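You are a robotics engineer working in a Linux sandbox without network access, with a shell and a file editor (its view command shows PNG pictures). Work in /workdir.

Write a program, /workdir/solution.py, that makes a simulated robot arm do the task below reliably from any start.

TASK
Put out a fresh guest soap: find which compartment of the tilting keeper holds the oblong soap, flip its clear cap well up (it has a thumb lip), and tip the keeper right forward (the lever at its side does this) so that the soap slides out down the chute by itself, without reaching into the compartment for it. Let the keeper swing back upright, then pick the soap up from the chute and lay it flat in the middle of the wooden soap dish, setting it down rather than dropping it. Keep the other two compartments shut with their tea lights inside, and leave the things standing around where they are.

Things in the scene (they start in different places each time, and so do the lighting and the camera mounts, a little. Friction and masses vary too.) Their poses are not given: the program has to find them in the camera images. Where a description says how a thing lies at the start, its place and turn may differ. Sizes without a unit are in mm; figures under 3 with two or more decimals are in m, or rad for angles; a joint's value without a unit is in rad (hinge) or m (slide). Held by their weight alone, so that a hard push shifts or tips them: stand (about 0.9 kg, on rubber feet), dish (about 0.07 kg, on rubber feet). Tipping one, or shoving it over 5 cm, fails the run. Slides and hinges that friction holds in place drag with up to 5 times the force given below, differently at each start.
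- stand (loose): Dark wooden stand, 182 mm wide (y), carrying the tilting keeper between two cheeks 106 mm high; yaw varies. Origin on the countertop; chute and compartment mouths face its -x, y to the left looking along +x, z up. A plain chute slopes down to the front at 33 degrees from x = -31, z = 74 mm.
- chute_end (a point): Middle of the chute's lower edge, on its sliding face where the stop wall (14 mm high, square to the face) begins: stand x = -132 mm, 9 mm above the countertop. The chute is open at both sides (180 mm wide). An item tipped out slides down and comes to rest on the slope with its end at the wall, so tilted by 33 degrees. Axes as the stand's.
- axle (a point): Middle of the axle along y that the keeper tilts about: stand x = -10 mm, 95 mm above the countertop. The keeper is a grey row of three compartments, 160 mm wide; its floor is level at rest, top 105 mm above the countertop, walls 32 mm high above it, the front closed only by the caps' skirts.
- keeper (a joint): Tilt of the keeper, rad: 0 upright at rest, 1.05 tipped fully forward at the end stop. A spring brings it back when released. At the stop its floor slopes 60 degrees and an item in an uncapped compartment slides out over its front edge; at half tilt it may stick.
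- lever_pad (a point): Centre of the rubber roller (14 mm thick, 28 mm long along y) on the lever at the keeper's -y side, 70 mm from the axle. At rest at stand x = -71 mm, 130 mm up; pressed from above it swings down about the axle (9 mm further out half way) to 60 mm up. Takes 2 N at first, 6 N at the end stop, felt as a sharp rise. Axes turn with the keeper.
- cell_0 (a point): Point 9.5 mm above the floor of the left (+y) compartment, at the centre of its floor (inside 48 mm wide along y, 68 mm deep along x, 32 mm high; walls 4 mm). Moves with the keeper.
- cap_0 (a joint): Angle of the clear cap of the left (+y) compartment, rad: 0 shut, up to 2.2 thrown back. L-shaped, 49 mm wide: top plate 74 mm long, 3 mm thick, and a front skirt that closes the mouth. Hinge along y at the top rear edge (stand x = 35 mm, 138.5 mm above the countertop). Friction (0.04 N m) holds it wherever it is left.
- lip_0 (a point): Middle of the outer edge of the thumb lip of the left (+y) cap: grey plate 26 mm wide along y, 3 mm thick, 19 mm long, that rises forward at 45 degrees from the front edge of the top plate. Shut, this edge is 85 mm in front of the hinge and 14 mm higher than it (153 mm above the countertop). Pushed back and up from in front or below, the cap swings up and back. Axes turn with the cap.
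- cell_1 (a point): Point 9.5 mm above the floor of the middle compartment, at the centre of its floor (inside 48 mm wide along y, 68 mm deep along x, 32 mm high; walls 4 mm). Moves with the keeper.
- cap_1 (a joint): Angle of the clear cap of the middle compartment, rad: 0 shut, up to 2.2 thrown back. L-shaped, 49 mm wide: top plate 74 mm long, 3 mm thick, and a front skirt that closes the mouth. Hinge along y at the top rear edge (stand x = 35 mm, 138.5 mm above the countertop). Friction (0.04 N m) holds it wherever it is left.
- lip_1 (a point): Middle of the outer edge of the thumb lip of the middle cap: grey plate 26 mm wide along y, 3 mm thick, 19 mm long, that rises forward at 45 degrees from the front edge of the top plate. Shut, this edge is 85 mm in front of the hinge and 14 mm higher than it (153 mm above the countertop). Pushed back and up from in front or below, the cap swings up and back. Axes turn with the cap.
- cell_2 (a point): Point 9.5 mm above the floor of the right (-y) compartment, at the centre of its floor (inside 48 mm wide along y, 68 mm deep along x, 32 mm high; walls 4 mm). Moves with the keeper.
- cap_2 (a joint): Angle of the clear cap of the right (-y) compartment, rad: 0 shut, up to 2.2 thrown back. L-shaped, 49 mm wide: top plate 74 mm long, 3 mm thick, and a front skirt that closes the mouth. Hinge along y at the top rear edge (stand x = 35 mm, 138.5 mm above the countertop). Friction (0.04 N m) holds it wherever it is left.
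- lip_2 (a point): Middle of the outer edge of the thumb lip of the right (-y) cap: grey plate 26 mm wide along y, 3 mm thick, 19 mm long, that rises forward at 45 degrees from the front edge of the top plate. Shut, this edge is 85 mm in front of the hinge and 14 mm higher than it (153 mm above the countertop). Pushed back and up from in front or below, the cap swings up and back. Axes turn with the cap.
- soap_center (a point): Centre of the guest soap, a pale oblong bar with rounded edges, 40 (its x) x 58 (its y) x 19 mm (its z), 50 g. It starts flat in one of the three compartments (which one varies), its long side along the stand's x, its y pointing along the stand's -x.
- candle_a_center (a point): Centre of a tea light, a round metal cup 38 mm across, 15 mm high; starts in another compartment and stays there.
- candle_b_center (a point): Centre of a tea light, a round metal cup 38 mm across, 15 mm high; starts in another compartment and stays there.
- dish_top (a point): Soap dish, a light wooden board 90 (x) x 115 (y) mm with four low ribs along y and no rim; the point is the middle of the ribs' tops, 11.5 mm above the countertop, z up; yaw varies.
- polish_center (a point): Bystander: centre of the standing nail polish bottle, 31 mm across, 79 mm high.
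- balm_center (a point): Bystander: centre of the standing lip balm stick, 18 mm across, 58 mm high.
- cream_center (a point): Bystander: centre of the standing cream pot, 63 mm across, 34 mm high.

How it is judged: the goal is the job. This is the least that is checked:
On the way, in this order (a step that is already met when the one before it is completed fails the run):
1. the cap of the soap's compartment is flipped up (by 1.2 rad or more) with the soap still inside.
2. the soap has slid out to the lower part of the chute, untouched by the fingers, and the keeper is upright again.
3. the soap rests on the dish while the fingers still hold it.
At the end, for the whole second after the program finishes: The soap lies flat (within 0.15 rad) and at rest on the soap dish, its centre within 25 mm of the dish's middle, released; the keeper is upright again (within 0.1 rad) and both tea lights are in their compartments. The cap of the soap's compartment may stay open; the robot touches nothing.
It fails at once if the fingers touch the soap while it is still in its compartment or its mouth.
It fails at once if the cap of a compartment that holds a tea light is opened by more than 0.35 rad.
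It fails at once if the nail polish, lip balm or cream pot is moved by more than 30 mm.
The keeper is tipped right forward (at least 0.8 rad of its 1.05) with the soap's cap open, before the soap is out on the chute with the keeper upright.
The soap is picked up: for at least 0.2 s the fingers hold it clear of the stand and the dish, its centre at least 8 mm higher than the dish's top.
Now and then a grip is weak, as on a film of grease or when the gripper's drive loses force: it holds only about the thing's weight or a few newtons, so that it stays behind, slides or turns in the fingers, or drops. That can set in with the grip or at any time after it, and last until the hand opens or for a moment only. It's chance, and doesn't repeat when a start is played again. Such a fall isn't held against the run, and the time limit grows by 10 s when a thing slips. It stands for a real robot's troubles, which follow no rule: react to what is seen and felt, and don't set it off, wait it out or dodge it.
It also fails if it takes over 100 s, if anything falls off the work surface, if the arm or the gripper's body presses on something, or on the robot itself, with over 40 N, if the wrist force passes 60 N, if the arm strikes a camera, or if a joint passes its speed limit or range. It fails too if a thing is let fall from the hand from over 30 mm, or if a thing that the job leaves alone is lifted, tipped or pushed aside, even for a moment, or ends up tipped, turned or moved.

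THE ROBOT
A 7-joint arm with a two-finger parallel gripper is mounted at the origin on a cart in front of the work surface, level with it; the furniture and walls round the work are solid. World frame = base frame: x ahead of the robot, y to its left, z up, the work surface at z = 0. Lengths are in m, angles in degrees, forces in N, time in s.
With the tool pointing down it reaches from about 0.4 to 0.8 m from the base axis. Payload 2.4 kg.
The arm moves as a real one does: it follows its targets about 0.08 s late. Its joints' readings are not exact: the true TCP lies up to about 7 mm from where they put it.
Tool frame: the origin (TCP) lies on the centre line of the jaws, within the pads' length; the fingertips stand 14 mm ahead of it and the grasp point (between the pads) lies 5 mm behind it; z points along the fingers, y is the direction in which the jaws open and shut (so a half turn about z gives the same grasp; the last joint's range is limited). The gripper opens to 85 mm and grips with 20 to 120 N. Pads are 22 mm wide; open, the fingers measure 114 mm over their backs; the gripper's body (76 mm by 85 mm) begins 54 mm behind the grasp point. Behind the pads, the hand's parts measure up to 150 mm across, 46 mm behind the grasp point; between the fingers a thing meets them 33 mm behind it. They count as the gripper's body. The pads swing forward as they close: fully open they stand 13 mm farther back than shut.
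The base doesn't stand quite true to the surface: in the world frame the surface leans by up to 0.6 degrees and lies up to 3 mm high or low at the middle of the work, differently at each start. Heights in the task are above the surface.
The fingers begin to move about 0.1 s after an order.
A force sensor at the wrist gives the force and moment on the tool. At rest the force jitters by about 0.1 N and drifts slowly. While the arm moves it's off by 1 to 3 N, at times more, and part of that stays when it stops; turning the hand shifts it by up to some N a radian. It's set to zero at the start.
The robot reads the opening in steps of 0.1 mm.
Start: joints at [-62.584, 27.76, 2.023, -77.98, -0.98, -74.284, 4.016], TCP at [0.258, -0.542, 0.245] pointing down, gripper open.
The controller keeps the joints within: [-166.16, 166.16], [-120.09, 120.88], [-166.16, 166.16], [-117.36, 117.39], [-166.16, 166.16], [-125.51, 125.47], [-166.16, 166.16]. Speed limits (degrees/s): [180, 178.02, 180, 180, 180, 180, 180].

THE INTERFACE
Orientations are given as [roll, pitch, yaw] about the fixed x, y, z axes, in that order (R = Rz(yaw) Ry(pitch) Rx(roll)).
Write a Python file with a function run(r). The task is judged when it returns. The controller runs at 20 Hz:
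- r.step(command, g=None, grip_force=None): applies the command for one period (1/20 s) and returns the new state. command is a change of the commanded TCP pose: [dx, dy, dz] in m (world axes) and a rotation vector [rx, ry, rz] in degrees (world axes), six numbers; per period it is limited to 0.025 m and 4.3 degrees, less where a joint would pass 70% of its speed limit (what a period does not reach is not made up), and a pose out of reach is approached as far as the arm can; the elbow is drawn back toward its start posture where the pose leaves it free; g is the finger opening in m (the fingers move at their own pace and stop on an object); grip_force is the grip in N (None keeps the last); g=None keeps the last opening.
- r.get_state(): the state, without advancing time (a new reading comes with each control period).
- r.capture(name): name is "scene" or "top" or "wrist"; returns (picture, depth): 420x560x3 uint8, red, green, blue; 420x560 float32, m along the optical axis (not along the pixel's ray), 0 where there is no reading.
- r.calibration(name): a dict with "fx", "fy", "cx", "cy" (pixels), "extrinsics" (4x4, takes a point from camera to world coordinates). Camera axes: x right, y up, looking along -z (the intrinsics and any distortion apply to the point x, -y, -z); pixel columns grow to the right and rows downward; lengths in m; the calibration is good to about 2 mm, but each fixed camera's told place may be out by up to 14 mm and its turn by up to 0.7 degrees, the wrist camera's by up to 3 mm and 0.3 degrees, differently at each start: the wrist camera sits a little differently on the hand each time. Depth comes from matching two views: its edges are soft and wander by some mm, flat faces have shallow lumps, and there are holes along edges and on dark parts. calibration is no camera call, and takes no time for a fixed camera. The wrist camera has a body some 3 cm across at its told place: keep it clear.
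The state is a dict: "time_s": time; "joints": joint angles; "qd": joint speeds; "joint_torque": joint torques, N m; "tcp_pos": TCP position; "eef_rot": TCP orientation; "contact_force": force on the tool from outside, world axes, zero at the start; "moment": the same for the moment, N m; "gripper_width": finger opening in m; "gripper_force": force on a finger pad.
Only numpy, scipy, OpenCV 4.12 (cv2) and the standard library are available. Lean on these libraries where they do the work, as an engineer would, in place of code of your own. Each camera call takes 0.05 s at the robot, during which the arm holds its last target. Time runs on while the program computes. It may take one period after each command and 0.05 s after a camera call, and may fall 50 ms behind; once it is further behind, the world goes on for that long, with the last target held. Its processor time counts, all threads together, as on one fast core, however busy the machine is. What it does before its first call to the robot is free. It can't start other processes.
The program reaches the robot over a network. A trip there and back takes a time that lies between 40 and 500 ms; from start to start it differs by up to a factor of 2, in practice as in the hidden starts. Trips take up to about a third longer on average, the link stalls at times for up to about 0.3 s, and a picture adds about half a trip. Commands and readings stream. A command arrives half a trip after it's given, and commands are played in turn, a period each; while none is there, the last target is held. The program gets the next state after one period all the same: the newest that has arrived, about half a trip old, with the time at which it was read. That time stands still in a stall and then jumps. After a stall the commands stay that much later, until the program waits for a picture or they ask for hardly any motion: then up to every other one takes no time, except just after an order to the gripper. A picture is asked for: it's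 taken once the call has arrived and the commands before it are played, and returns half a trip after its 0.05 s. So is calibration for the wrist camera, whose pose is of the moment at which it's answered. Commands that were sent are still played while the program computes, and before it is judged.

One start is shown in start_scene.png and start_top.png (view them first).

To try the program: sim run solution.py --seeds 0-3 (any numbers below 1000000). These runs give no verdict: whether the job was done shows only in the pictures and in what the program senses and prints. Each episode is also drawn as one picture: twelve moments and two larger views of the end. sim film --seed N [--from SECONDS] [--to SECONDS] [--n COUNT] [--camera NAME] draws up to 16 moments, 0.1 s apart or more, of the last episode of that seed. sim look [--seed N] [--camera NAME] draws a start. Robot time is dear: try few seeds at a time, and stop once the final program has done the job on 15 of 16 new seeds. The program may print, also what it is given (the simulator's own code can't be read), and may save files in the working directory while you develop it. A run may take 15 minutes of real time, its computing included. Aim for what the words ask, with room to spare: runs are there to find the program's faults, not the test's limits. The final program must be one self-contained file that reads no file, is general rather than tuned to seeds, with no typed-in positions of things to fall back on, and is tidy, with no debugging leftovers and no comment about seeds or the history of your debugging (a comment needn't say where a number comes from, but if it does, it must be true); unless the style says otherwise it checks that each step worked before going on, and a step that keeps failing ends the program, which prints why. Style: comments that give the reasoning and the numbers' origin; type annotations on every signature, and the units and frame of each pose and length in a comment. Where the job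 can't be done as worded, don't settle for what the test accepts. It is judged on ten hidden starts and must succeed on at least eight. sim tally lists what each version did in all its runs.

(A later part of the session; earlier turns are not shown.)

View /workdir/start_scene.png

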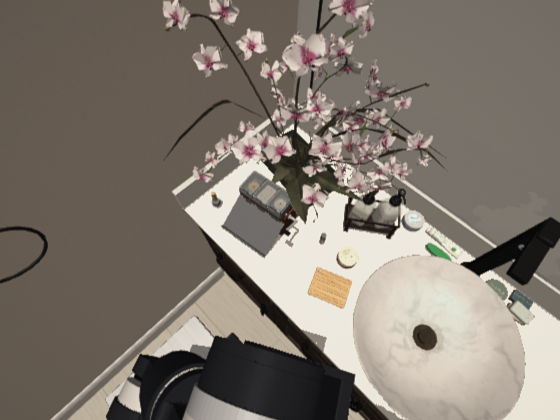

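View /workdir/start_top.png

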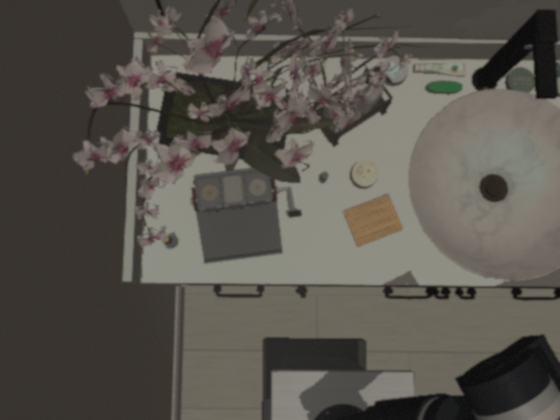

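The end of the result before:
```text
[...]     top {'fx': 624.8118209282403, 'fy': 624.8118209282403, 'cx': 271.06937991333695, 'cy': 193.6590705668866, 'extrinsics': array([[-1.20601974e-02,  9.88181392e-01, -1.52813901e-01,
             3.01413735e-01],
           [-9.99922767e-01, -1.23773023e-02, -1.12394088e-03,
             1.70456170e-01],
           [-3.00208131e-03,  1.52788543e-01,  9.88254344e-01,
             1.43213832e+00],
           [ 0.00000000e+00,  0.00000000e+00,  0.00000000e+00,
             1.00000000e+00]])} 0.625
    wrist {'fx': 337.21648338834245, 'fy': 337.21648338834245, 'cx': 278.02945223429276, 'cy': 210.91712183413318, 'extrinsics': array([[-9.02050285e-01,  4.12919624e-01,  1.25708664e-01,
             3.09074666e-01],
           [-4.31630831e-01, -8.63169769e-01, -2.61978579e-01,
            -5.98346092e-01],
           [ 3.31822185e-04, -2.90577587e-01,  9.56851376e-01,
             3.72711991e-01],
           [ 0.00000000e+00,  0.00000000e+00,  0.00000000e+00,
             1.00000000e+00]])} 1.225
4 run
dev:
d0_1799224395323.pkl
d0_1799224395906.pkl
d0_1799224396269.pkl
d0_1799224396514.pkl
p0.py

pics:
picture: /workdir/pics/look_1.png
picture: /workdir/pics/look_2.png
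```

```bash
cd /workdir; cat > dev/v0.py <<'E'
import pickle,glob,cv2,numpy as np
fs=sorted(glob.glob('dev/d0_*.pkl'))
def cloud(de,c):
    v,u=np.mgrid[:420,:560]
    p=np.stack([(u-c['cx'])/c['fx']*de,-(v-c['cy'])/c['fy']*de,-de],-1)
    T=c['extrinsics'];return p@T[:3,:3].T+T[:3,3]
rows=[]
for f in fs:
    d=pickle.load(open(f,'rb'))
    row=[]
    for n in('top','scene'):
        im,de,c=d[n];P=cloud(de,c)
        h=cv2.applyColorMap(np.clip((P[...,2]+.02)/.25*255,0,255).astype('u1'),cv2.COLORMAP_TURBO);h[de==0]=0
        if n=='top': sl=np.s_[80:310,110:440]
        else: sl=np.s_[110:340,130:460]
        row+=[im[sl][...,::-1],h[sl]]
    rows.append(np.hstack(row))
cv2.imwrite('dev/a.png',cv2.resize(np.vstack(rows),None,fx=1.4,fy=1.4))
print(d['top'][2].keys())
E
python3 dev/v0.py
```

View /workdir/dev/a.png

View /workdir/pics/look_1.png

View /workdir/pics/look_2.png

```text
dict_keys(['fx', 'fy', 'cx', 'cy', 'extrinsics'])
```

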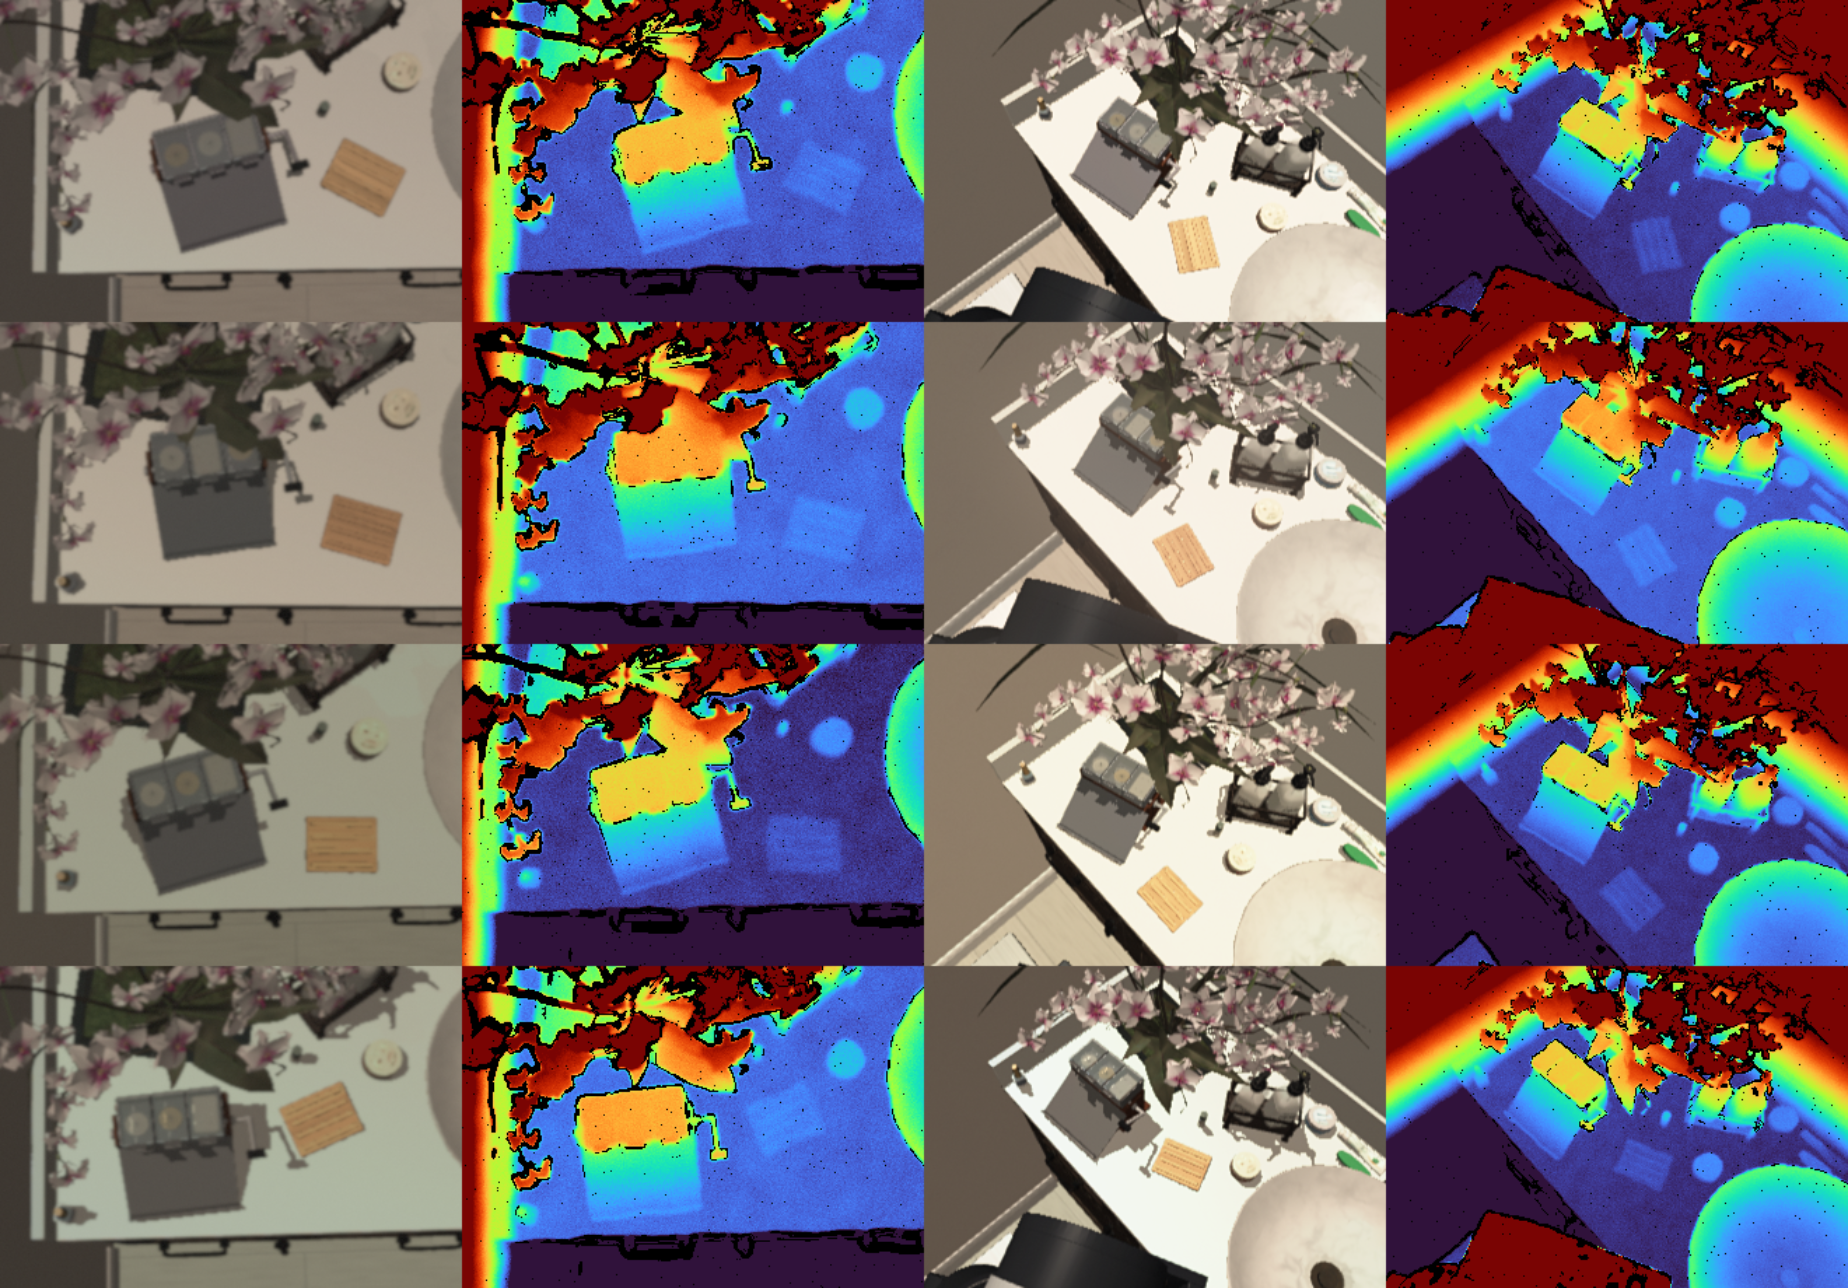

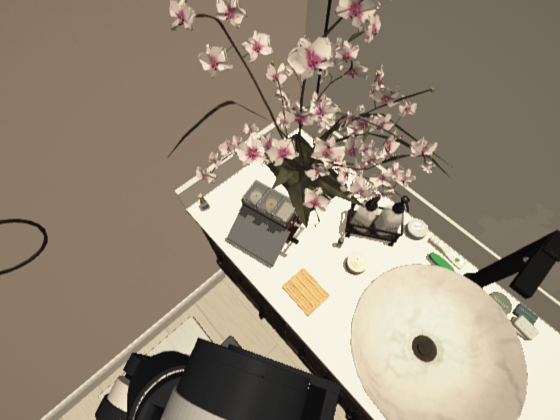

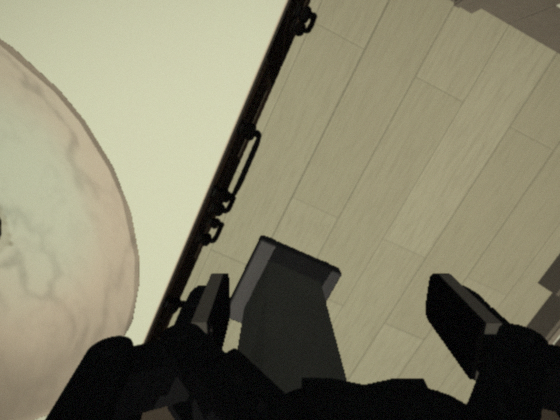

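```bash
cd /workdir; cat > dev/v1.py <<'E'
import pickle,glob,cv2,numpy as np
from scipy.spatial.transform import Rotation as R
fs=sorted(glob.glob('dev/d0_*.pkl'))
def cloud(de,c):
    v,u=np.mgrid[:420,:560]
    p=np.stack([(u-c['cx'])/c['fx']*de,-(v-c['cy'])/c['fy']*de,-de],-1)
    T=c['extrinsics'];return p@T[:3,:3].T+T[:3,3]
d=pickle.load(open(fs[0],'rb'))
P=np.vstack([cloud(*d[n][1:])[d[n][1]>0] for n in('top','scene')]);C=np.vstack([d[n][0][d[n][1]>0] for n in('top','scene')])
S=900
def draw(a,b,o,col,ar,br):
    im=np.zeros((int((br[1]-br[0])*S),int((ar[1]-ar[0])*S),3),'u1')
    i=np.argsort(o);u=((a-ar[0])*S).astype(int)[i];v=((br[1]-b)*S).astype(int)[i];c=col[i]
    m=(u>=0)&(v>=0)&(u<im.shape[1]-1)&(v<im.shape[0]-1)
    for du in(0,1):
      for dv in (0,1): im[v[m]+dv,u[m]+du]=c[m]
    for t in np.arange(-1,1.5,.1):
        x=int((t-ar[0])*S);y=int((br[1]-t)*S)
        cv2.line(im,(x,0),(x,2000),(90,90,90));cv2.line(im,(0,y),(2000,y),(90,90,90))
        cv2.putText(im,f'{t:.1f}',(x,12),0,.45,(255,255,255));cv2.putText(im,f'{t:.1f}',(0,y),0,.45,(255,255,255))
    return im
H=cv2.applyColorMap(np.clip(P[:,2]/.6*255,0,255).astype('u1')[:,None],cv2.COLORMAP_TURBO)[:,0]
a=draw(-P[:,1],P[:,0],P[:,2],H,(-.7,.4),(.1,1.1))
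m=(P[:,1]>0.05)&(P[:,1]<.45)
b=draw(P[m,0],P[m,2],-P[m,1],C[m][:,::-1],(.1,1.1),(-.1,.9))
cv2.imwrite('dev/a.png',np.hstack([a,b]))
T=d['wrist'][2]['extrinsics'];Rt=R.from_euler('xyz',[-180,.1147,-64.507],degrees=True).as_matrix()
print(Rt.T@(T[:3,3]-[0.25805,-0.54123,0.2443]));print(Rt.T@T[:3,:3])
E
python3 dev/v1.py
```

View /workdir/dev/a.png

```text
[ 0.07325899 -0.02147398 -0.12855891]
[[ 1.36248439e-03  9.57430458e-01  2.88660806e-01]
 [ 9.99999016e-01 -1.20791343e-03 -7.13605524e-04]
 [-3.34550401e-04  2.88661494e-01 -9.57431162e-01]]
```

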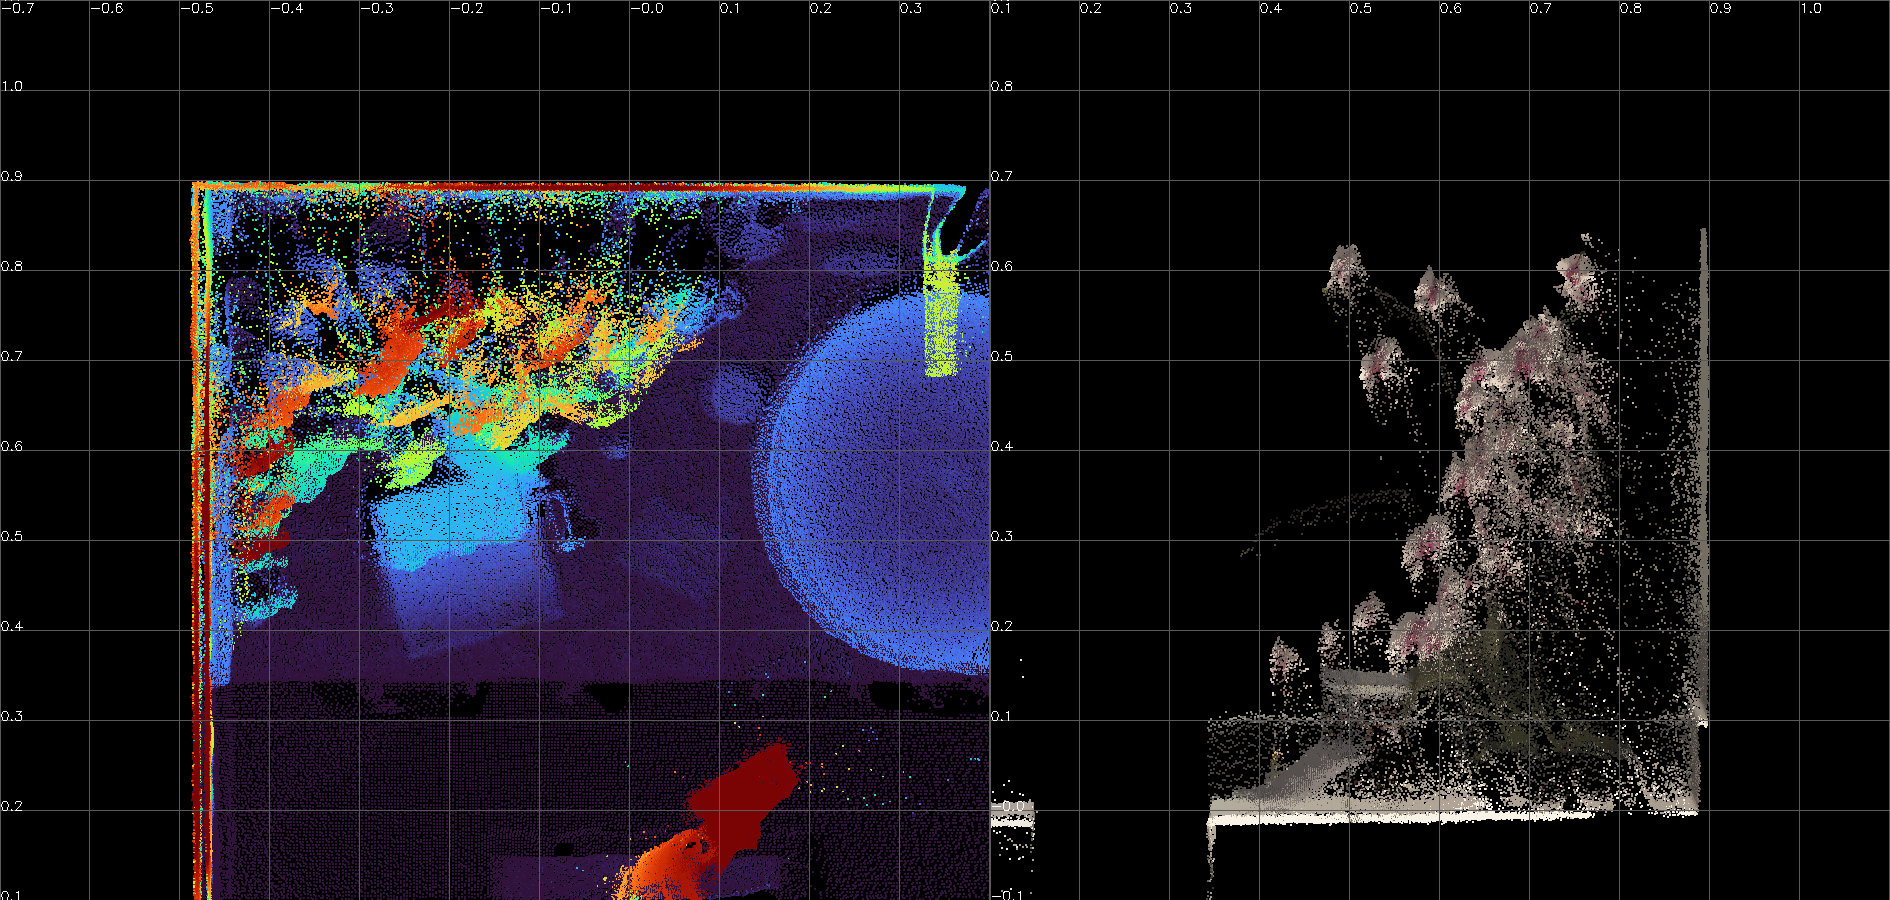

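```bash
cd /workdir; cat > dev/p1.py <<'E'
import numpy as np, pickle, time
from scipy.spatial.transform import Rotation as Rot
LOG=[]
class A:
    def __init__(s,r):
        s.r=r; st=r.get_state(); s.p=np.array(st['tcp_pos']); s.R=Rot.from_euler('xyz',st['eef_rot'],degrees=True)
    def step(s,p,R,g=None):
        st=s.r.step(np.r_[p-s.p,(R*s.R.inv()).as_rotvec(degrees=True)],g); s.p=p; s.R=R; LOG.append((st,p,R.as_quat())); return st
    def move(s,p,R,v=.25,w=40,g=None):
        p=np.array(p,float);p0,R0=s.p,s.R; rv=(R*R0.inv()).as_rotvec()
        n=int(max(np.linalg.norm(p-p0)/v,np.degrees(np.linalg.norm(rv))/w,.3)*1.5*20)
        for i in range(1,n+1):
            t=i/n;t=t*t*(3-2*t); s.step(p0+t*(p-p0),Rot.from_rotvec(rv*t)*R0,g)
    def wait(s,n,g=None):
        for i in range(n): st=s.step(s.p,s.R,g)
        return st
def ori(yaw,tilt=0,roll=0):
    return Rot.from_euler('z',yaw,degrees=True)*Rot.from_euler('y',-tilt,degrees=True)*Rot.from_euler('x',180+roll,degrees=True)
def run(r):
    a=A(r); D=[]
    def snap():
        st=a.wait(14); im,de=r.capture('wrist'); c=r.calibration('wrist'); D.append((im,de,c,st)); print(np.round(st['joints'],1),np.round(st['tcp_pos']-a.p,4),np.round(st['contact_force'],1),st['time_s'])
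    top=(*r.capture('top'),r.calibration('top'))
    a.move([.48,-.2,.27],ori(-20)); 
    a.move([.46,0,.2],ori(0));snap()
    a.move([.44,.15,.22],ori(10));snap()
    a.move([.42,.17,.22],ori(10,15),g=0);snap()
    a.move([.42,.17,.2],ori(10,0),g=.04);snap()
    a.move([.45,.1,.25],ori(90,0,20),g=0);snap()
    a.move([.45,.15,.25],ori(-70,10,0));snap()
    a.move([.45,.17,.22],ori(-130,0,0));snap()
    a.move([.45,.17,.22],ori(-170,0,0));snap()
    pickle.dump((top,D,LOG),open("/workdir/dev/d1.pkl","wb"))
E
sim run dev/p1.py --seeds 0; cat > dev/v2.py <<'E'
import pickle,cv2,numpy as np
top,D,L=pickle.load(open('dev/d1.pkl','rb'))
def cloud(de,c):
    v,u=np.mgrid[:420,:560]
    p=np.stack([(u-c['cx'])/c['fx']*de,-(v-c['cy'])/c['fy']*de,-de],-1)
    T=c['extrinsics'];return p@T[:3,:3].T+T[:3,3]
o=[]
for im,de,c,st in D:
    P=cloud(de,c);h=cv2.applyColorMap(np.clip((P[...,2]+.02)/.25*255,0,255).astype('u1'),cv2.COLORMAP_TURBO);h[de==0]=0
    o.append(np.hstack([im[...,::-1],h]));print(de[de>0].min())
cv2.imwrite('dev/a.png',np.vstack([np.hstack(o[i:i+2]) for i in range(0,8,2)]))
E
python3 dev/v2.py; ls pics
```

View /workdir/dev/a.png

```text
seed 0: ran (32.35 s)
  peaks (forces smoothed over 0.04 s; joint_speed as a share of its limit): {'wrist_N': 0.94, 'joint_speed': 0.54}
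  printed:
    [  -4.5   11.5   10.1 -107.3   -2.3  -61.2    6.6] [-0.0002 -0.0009  0.0008] [-1.8 -0.7  0.2] 4.6833
    [  14.9   11.     9.3 -104.8   -2.   -64.2   15. ] [ 0.0003 -0.001   0.0009] [-1.7 -0.7 -0. ] 7.025
    [  32.2    3.    -2.7 -116.6   -6.7  -46.3   23.7] [-0.     -0.0003  0.0007] [-1.7 -1.1  0. ] 9.0333
    [  29.2   13.1   -3.2 -105.7    0.8  -61.1   15.6] [0.0004 0.     0.0014] [-1.8 -0.8 -0.1] 11.075
    [  9.8  22.9   5.2 -86.4   3.1 -90.2 -75.5] [ 0.0003 -0.0009  0.001 ] [-1.2 -2.9  0.3] 15.5667
    [ 38.6  15.2 -11.6 -97.8  -7.5 -68.7 100.1] [0.0004 0.0004 0.0007] [0.1 0.  0. ] 23.0333
    [ 35.1  17.6 -12.7 -97.6   4.2 -65.4 151.3] [-0.0001  0.      0.0008] [ 1.2 -1.   0. ] 26.9083
    [ 64.3  41.6 -63.3 -88.7  38.1 -73.8 165.8] [ 0.     -0.0005  0.0005] [ 1.1 -2.2  0.1] 30.0417
seed 0 drawn, picture: /workdir/pics/film_5_0.png
1 run
0.0621536
0.061958674
0.06210089
0.0617218
0.061445143
0.062079024
0.061544687
0.061986547
film_5_0.png
look_1.png
look_2.png
```

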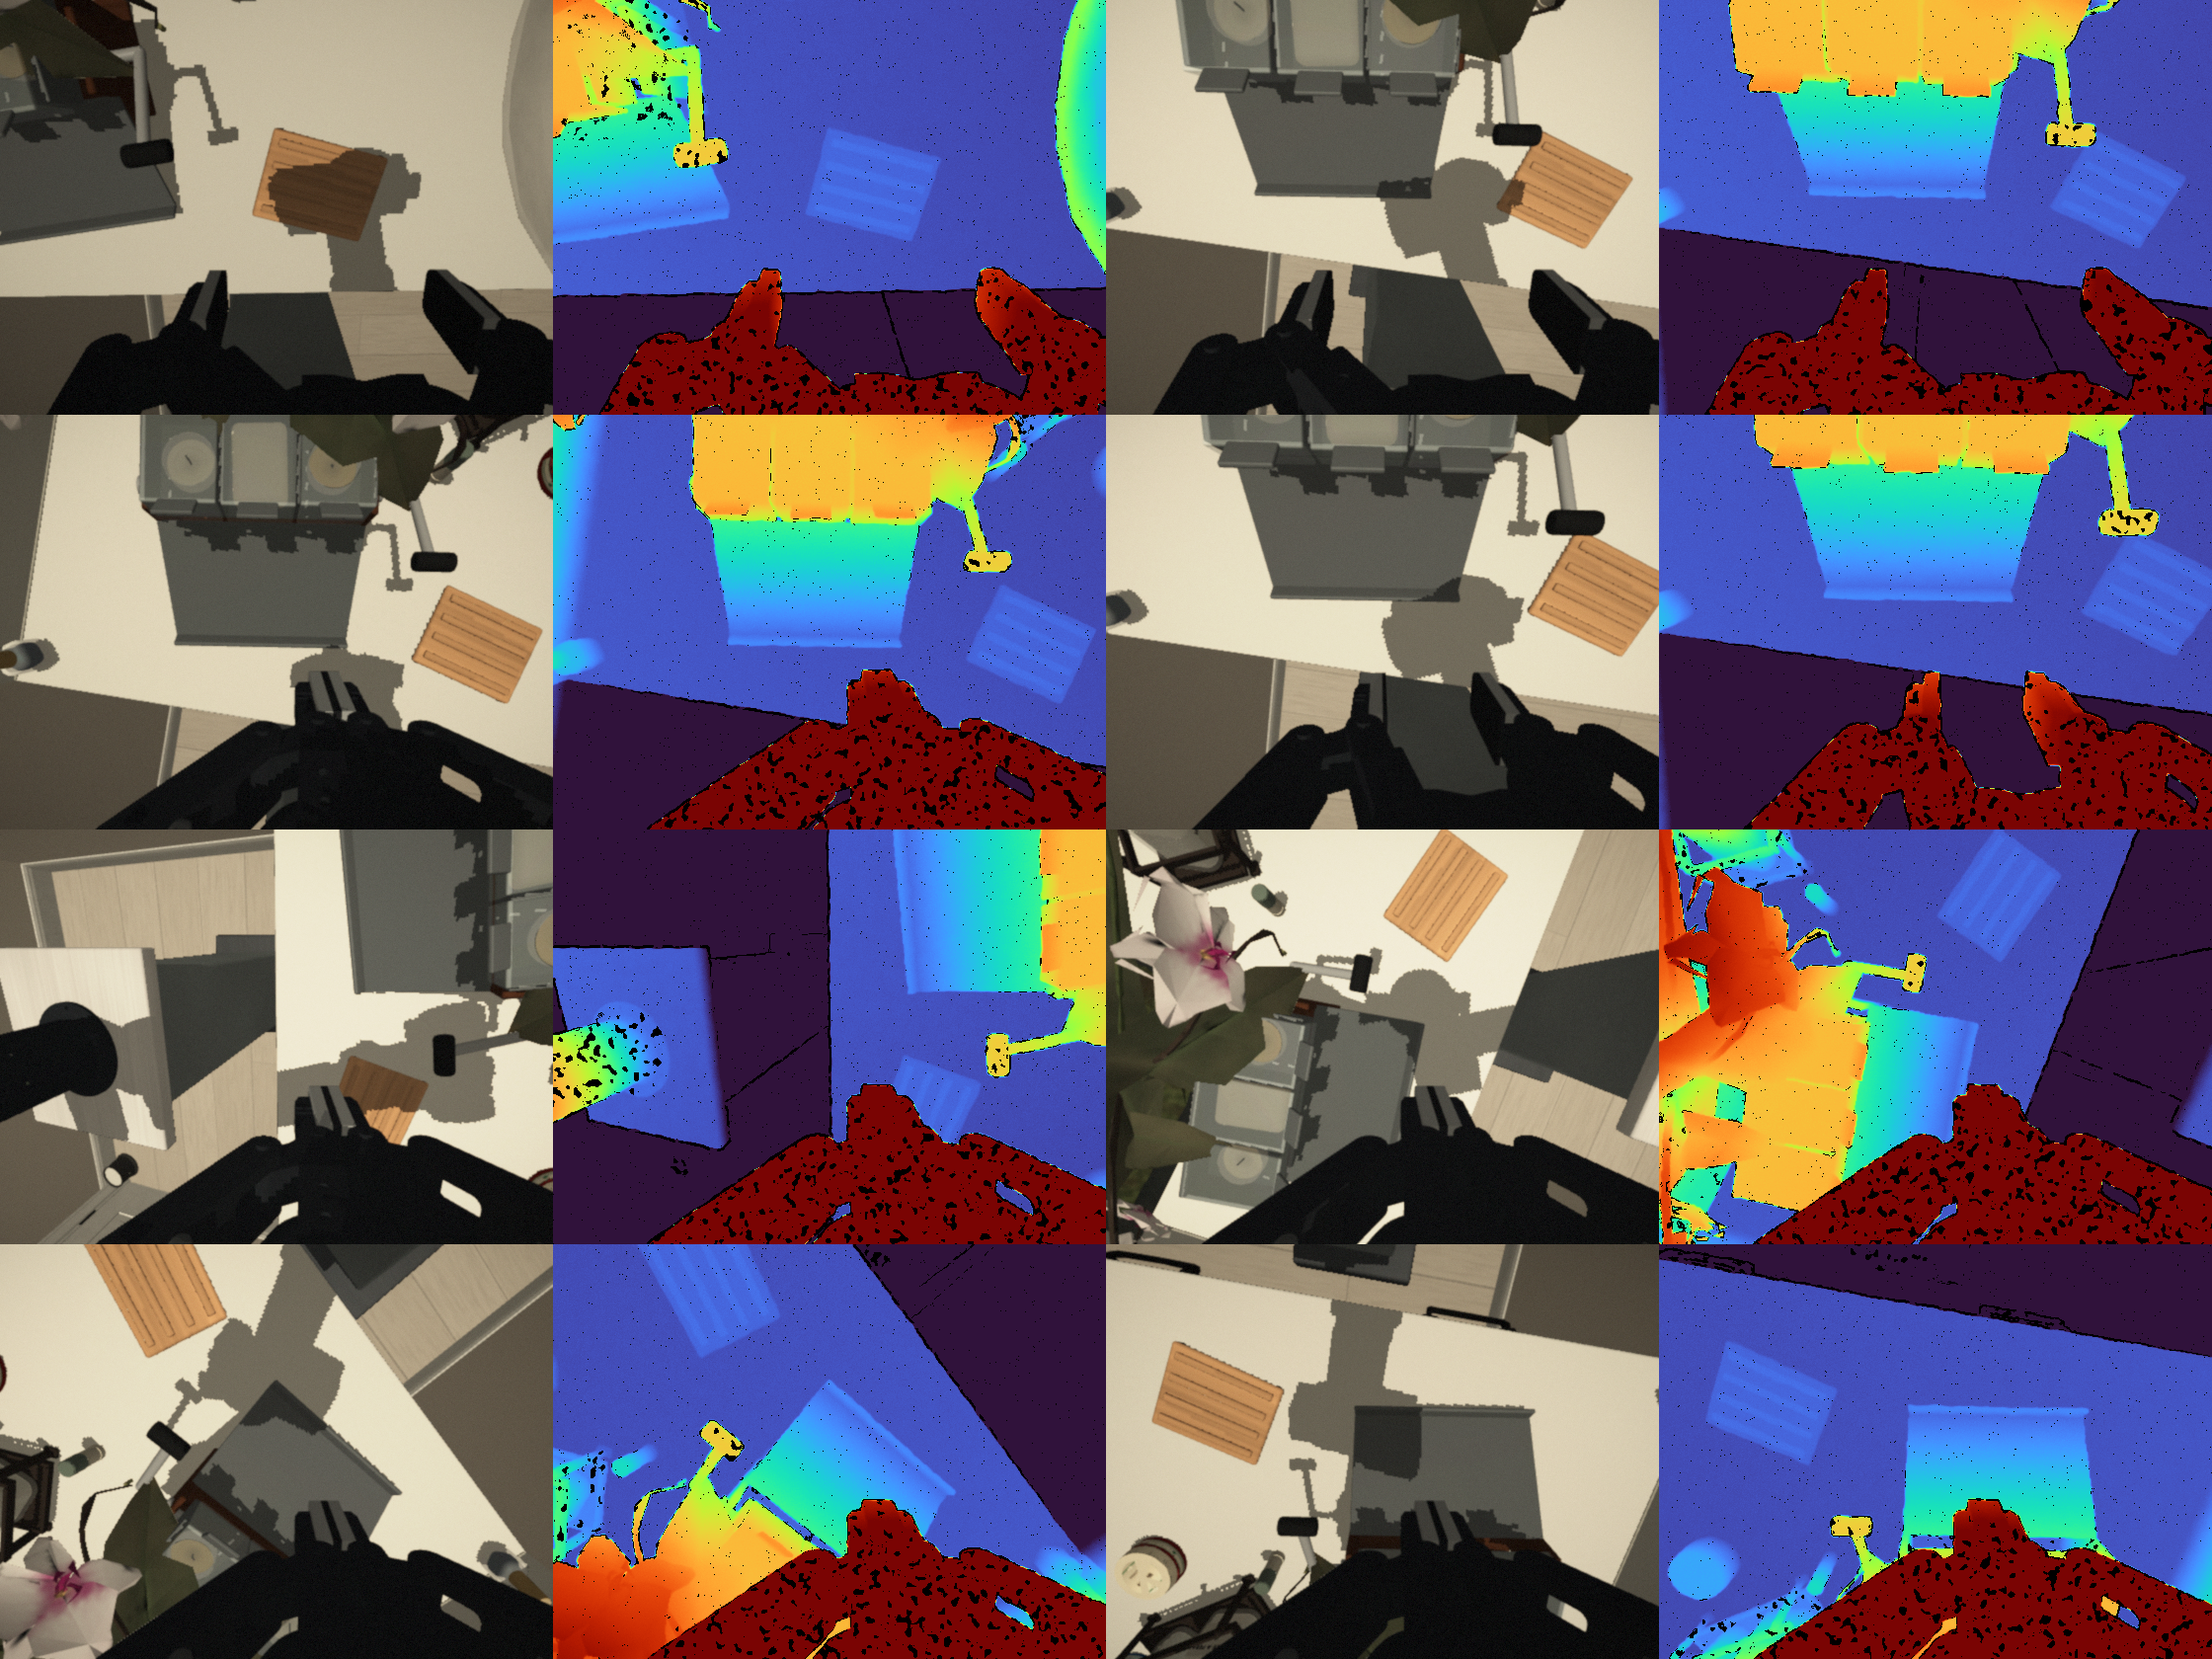

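```bash
cd /workdir; cat > dev/k.py <<'E'
import pickle,numpy as np
from scipy.spatial.transform import Rotation as R
from scipy.optimize import least_squares
top,D,L=pickle.load(open('dev/d1.pkl','rb'))
L2=L[::5]
Q=np.radians([l[0]['joints'] for l in L2]);P=np.array([l[0]['tcp_pos'] for l in L2]);E=R.from_euler('xyz',[l[0]['eef_rot'] for l in L2],degrees=True)
import itertools
def rots(Q,sg):
    Rs=[];r=R.identity(len(Q))
    for i,ax in enumerate('zyzyzyz'):
        r=r*R.from_euler(ax,sg[i]*Q[:,i]);Rs.append(r)
    return Rs
best=[]
for sg in itertools.product([1,-1],repeat=7):
    off=rots(Q,sg)[-1].inv()*E;best.append(((off*off.mean().inv()).magnitude().max(),sg,off.mean().as_euler('xyz',degrees=True)))
best.sort(key=lambda b:b[0]);print(best[:2])
sg=best[0][1];Rs=rots(Q,sg)
# links: base z, after j2 (x,y,z), after j3 x, after j4 (x,z), after j6 (x,z)
cols=[np.tile([0,0,1.],(len(Q),1)),Rs[0].apply([1,0,0]),Rs[0].apply([0,1,0]),Rs[1].apply([0,0,1]),Rs[2].apply([1,0,0]),Rs[2].apply([0,1,0]),Rs[3].apply([1,0,0]),Rs[3].apply([0,0,1]),Rs[4].apply([1,0,0]),Rs[4].apply([0,1,0]),Rs[5].apply([1,0,0]),Rs[5].apply([0,0,1])]
A=np.stack([c.ravel() for c in cols],1);x=np.linalg.lstsq(A,P.ravel(),rcond=None)[0];print(x.round(4),abs(A@x-P.ravel()).max())
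for l in L[:140:4]: print(round(l[0]['time_s'],2),(l[0]['tcp_pos']-l[1]).round(4),l[0]['contact_force'].round(1),l[0]['joints'].round(1))
E
python3 dev/k.py
```

View /workdir/pics/film_5_0.png

```text
[(np.float64(1.1077848981832351e-15), (1, 1, 1, -1, 1, -1, 1), array([  0.        ,   0.        , 179.96508774])), (np.float64(0.5683058304222961), (1, -1, 1, 1, 1, 1, 1), array([   7.63023516,    3.3360522 , -179.81238521]))]
[ 0.2676  0.      0.0764  0.4399 -0.     -0.0644  0.      0.4066 -0.
 -0.0463  0.      0.3003] 6.661338147750939e-16
0.38 [-0.0003 -0.0004 -0.    ] [-0.  -0.   0.1] [-62.6  27.8   2.  -78.   -1.  -74.3   4. ]
0.58 [-0.0067 -0.0103 -0.0008] [-0.1  0.1 -0.1] [-62.6  27.8   2.  -78.   -1.  -74.3   4. ]
0.78 [-0.02   -0.0305 -0.0023] [-0.7 -0.2  0. ] [-62.5  27.7   2.  -78.1  -1.  -74.3   4. ]
0.97 [-0.0324 -0.0491 -0.0034] [-0.9 -0.7 -0.5] [-61.5  26.7   2.2 -79.5  -1.  -73.9   3.7]
1.17 [-0.0404 -0.0624 -0.0037] [-0.1 -0.3 -0.5] [-59.4  24.8   2.7 -82.   -1.2 -73.2   3.3]
1.39 [-0.0434 -0.0672 -0.0039] [-0.4  0.7 -0.4] [-56.1  22.2   3.5 -85.3  -1.4 -72.5   2.8]
1.58 [-0.0498 -0.0771 -0.0047] [-0.7  0.4  0.2] [-53.   20.1   4.4 -87.9  -1.6 -72.    2.6]
1.78 [-0.0502 -0.0776 -0.0047] [-1.8  0.4 -0.4] [-49.   17.9   5.7 -90.5  -1.8 -71.7   2.5]
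1.98 [-0.0501 -0.0774 -0.0046] [-0.9 -0.8 -0. ] [-45.1  16.2   7.  -92.2  -2.1 -71.6   2.7]
2.16 [-0.0466 -0.0729 -0.0042] [-1.4  0.1 -0.4] [-41.2  15.1   8.4 -93.3  -2.3 -71.6   3. ]
2.39 [-0.0341 -0.0536 -0.0028] [-1.1 -0.5 -0.2] [-36.5  14.4  10.  -93.7  -2.6 -71.9   3.5]
2.58 [-0.0252 -0.0374 -0.0024] [-1.3  0.1 -0.1] [-33.2  14.4  11.1 -93.5  -2.9 -72.3   3.8]
2.79 [-0.0104 -0.0172  0.0007] [-0.8  0.3 -0.5] [-30.3  14.6  11.7 -92.7  -3.1 -72.7   4. ]
2.98 [ 0.001  -0.0229  0.008 ] [-0.9 -0.1  0.1] [-28.5  15.   11.7 -92.2  -3.1 -73.    4. ]
3.19 [ 0.0062 -0.0575  0.0211] [-1.2 -1.3  0.3] [-27.3  15.2  10.8 -92.   -3.  -73.    3.8]
3.38 [ 0.0082 -0.0824  0.0288] [-1.3 -0.7 -0.4] [-25.   14.3  10.5 -94.5  -2.8 -71.5   3.8]
3.57 [ 0.0085 -0.0927  0.0327] [-1.3 -1.6 -0. ] [-21.4  12.9  10.6 -98.1  -2.6 -69.2   3.9]
3.78 [ 0.0068 -0.0759  0.0271] [-1.4 -0.7  0.7] [ -16.4   11.6   11.4 -102.5   -2.5  -66.2    4.7]
3.96 [ 0.0042 -0.0493  0.0179] [-1.7  0.3 -0.4] [ -12.3   11.    12.1 -105.3   -2.5  -63.9    5.7]
4.18 [ 0.0003 -0.0109  0.0051] [-1.5 -1.  -0.2] [  -8.    11.    12.6 -107.4   -2.6  -61.8    6.7]
4.38 [-0.0003  0.0009  0.0012] [-1.9 -0.1 -0.1] [  -6.    11.2   12.  -107.7   -2.7  -61.2    6.9]
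4.58 [-0.0005 -0.0011  0.0007] [-1.5 -0.6 -0. ] [  -5.    11.4   10.7 -107.5   -2.5  -61.2    6.7]
5.53 [ 0.0009 -0.0056  0.0002] [-1.6 -0.6 -0.1] [  -2.7   11.9    8.1 -106.9   -1.9  -61.2    6.1]
5.73 [ 0.0054 -0.0394 -0.0043] [-1.6 -0.6  0.2] [  -2.7   11.9    8.1 -106.9   -1.9  -61.2    6.1]
5.92 [ 0.0107 -0.0763 -0.0097] [-1.1 -0.8  0.6] [  -1.2   11.7    7.9 -106.9   -1.8  -61.4    6.8]
6.12 [ 0.0121 -0.0832 -0.0097] [-1.7 -0.7  0.3] [   2.7   10.9    8.7 -107.    -1.8  -62.     9. ]
6.33 [ 0.0068 -0.0553 -0.007 ] [-2.5 -1.2  1. ] [   7.3   10.4   10.2 -106.8   -1.9  -62.9   12.1]
6.52 [ 0.0016 -0.0147 -0.0008] [-2.8 -0.8 -0.3] [  11.4   10.4   11.3 -105.8   -2.2  -63.8   14.5]
6.72 [-0.0003  0.0018  0.0013] [-1.8 -0.2  0.1] [  13.6   10.7   11.2 -105.1   -2.3  -64.2   15.3]
6.92 [ 0.0002 -0.0012  0.0009] [-1.8 -0.6  0.1] [  14.5   10.9    9.8 -104.9   -2.2  -64.2   15.2]
7.9 [ 0.0019 -0.0022  0.0009] [-1.7 -0.7 -0.1] [  16.6   11.3    7.5 -104.4   -1.7  -64.2   14.7]
8.1 [ 0.0115 -0.0118  0.0009] [-1.5 -0.6  0.1] [  16.6   11.3    7.5 -104.4   -1.7  -64.2   14.7]
8.29 [ 0.0182 -0.0154  0.0001] [-0.6 -1.  -0.3] [  18.    10.     6.8 -106.3   -1.9  -61.2   15.7]
8.49 [ 0.0068 -0.0065  0.0007] [-2.2 -0.9  0.1] [  22.3    4.9    5.2 -113.2   -4.2  -52.5   19.8]
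8.67 [-0.0007 -0.0001  0.0013] [-2.4 -0.9 -0.8] [  29.7    2.7   -0.2 -116.7   -6.4  -47.    23.3]
```

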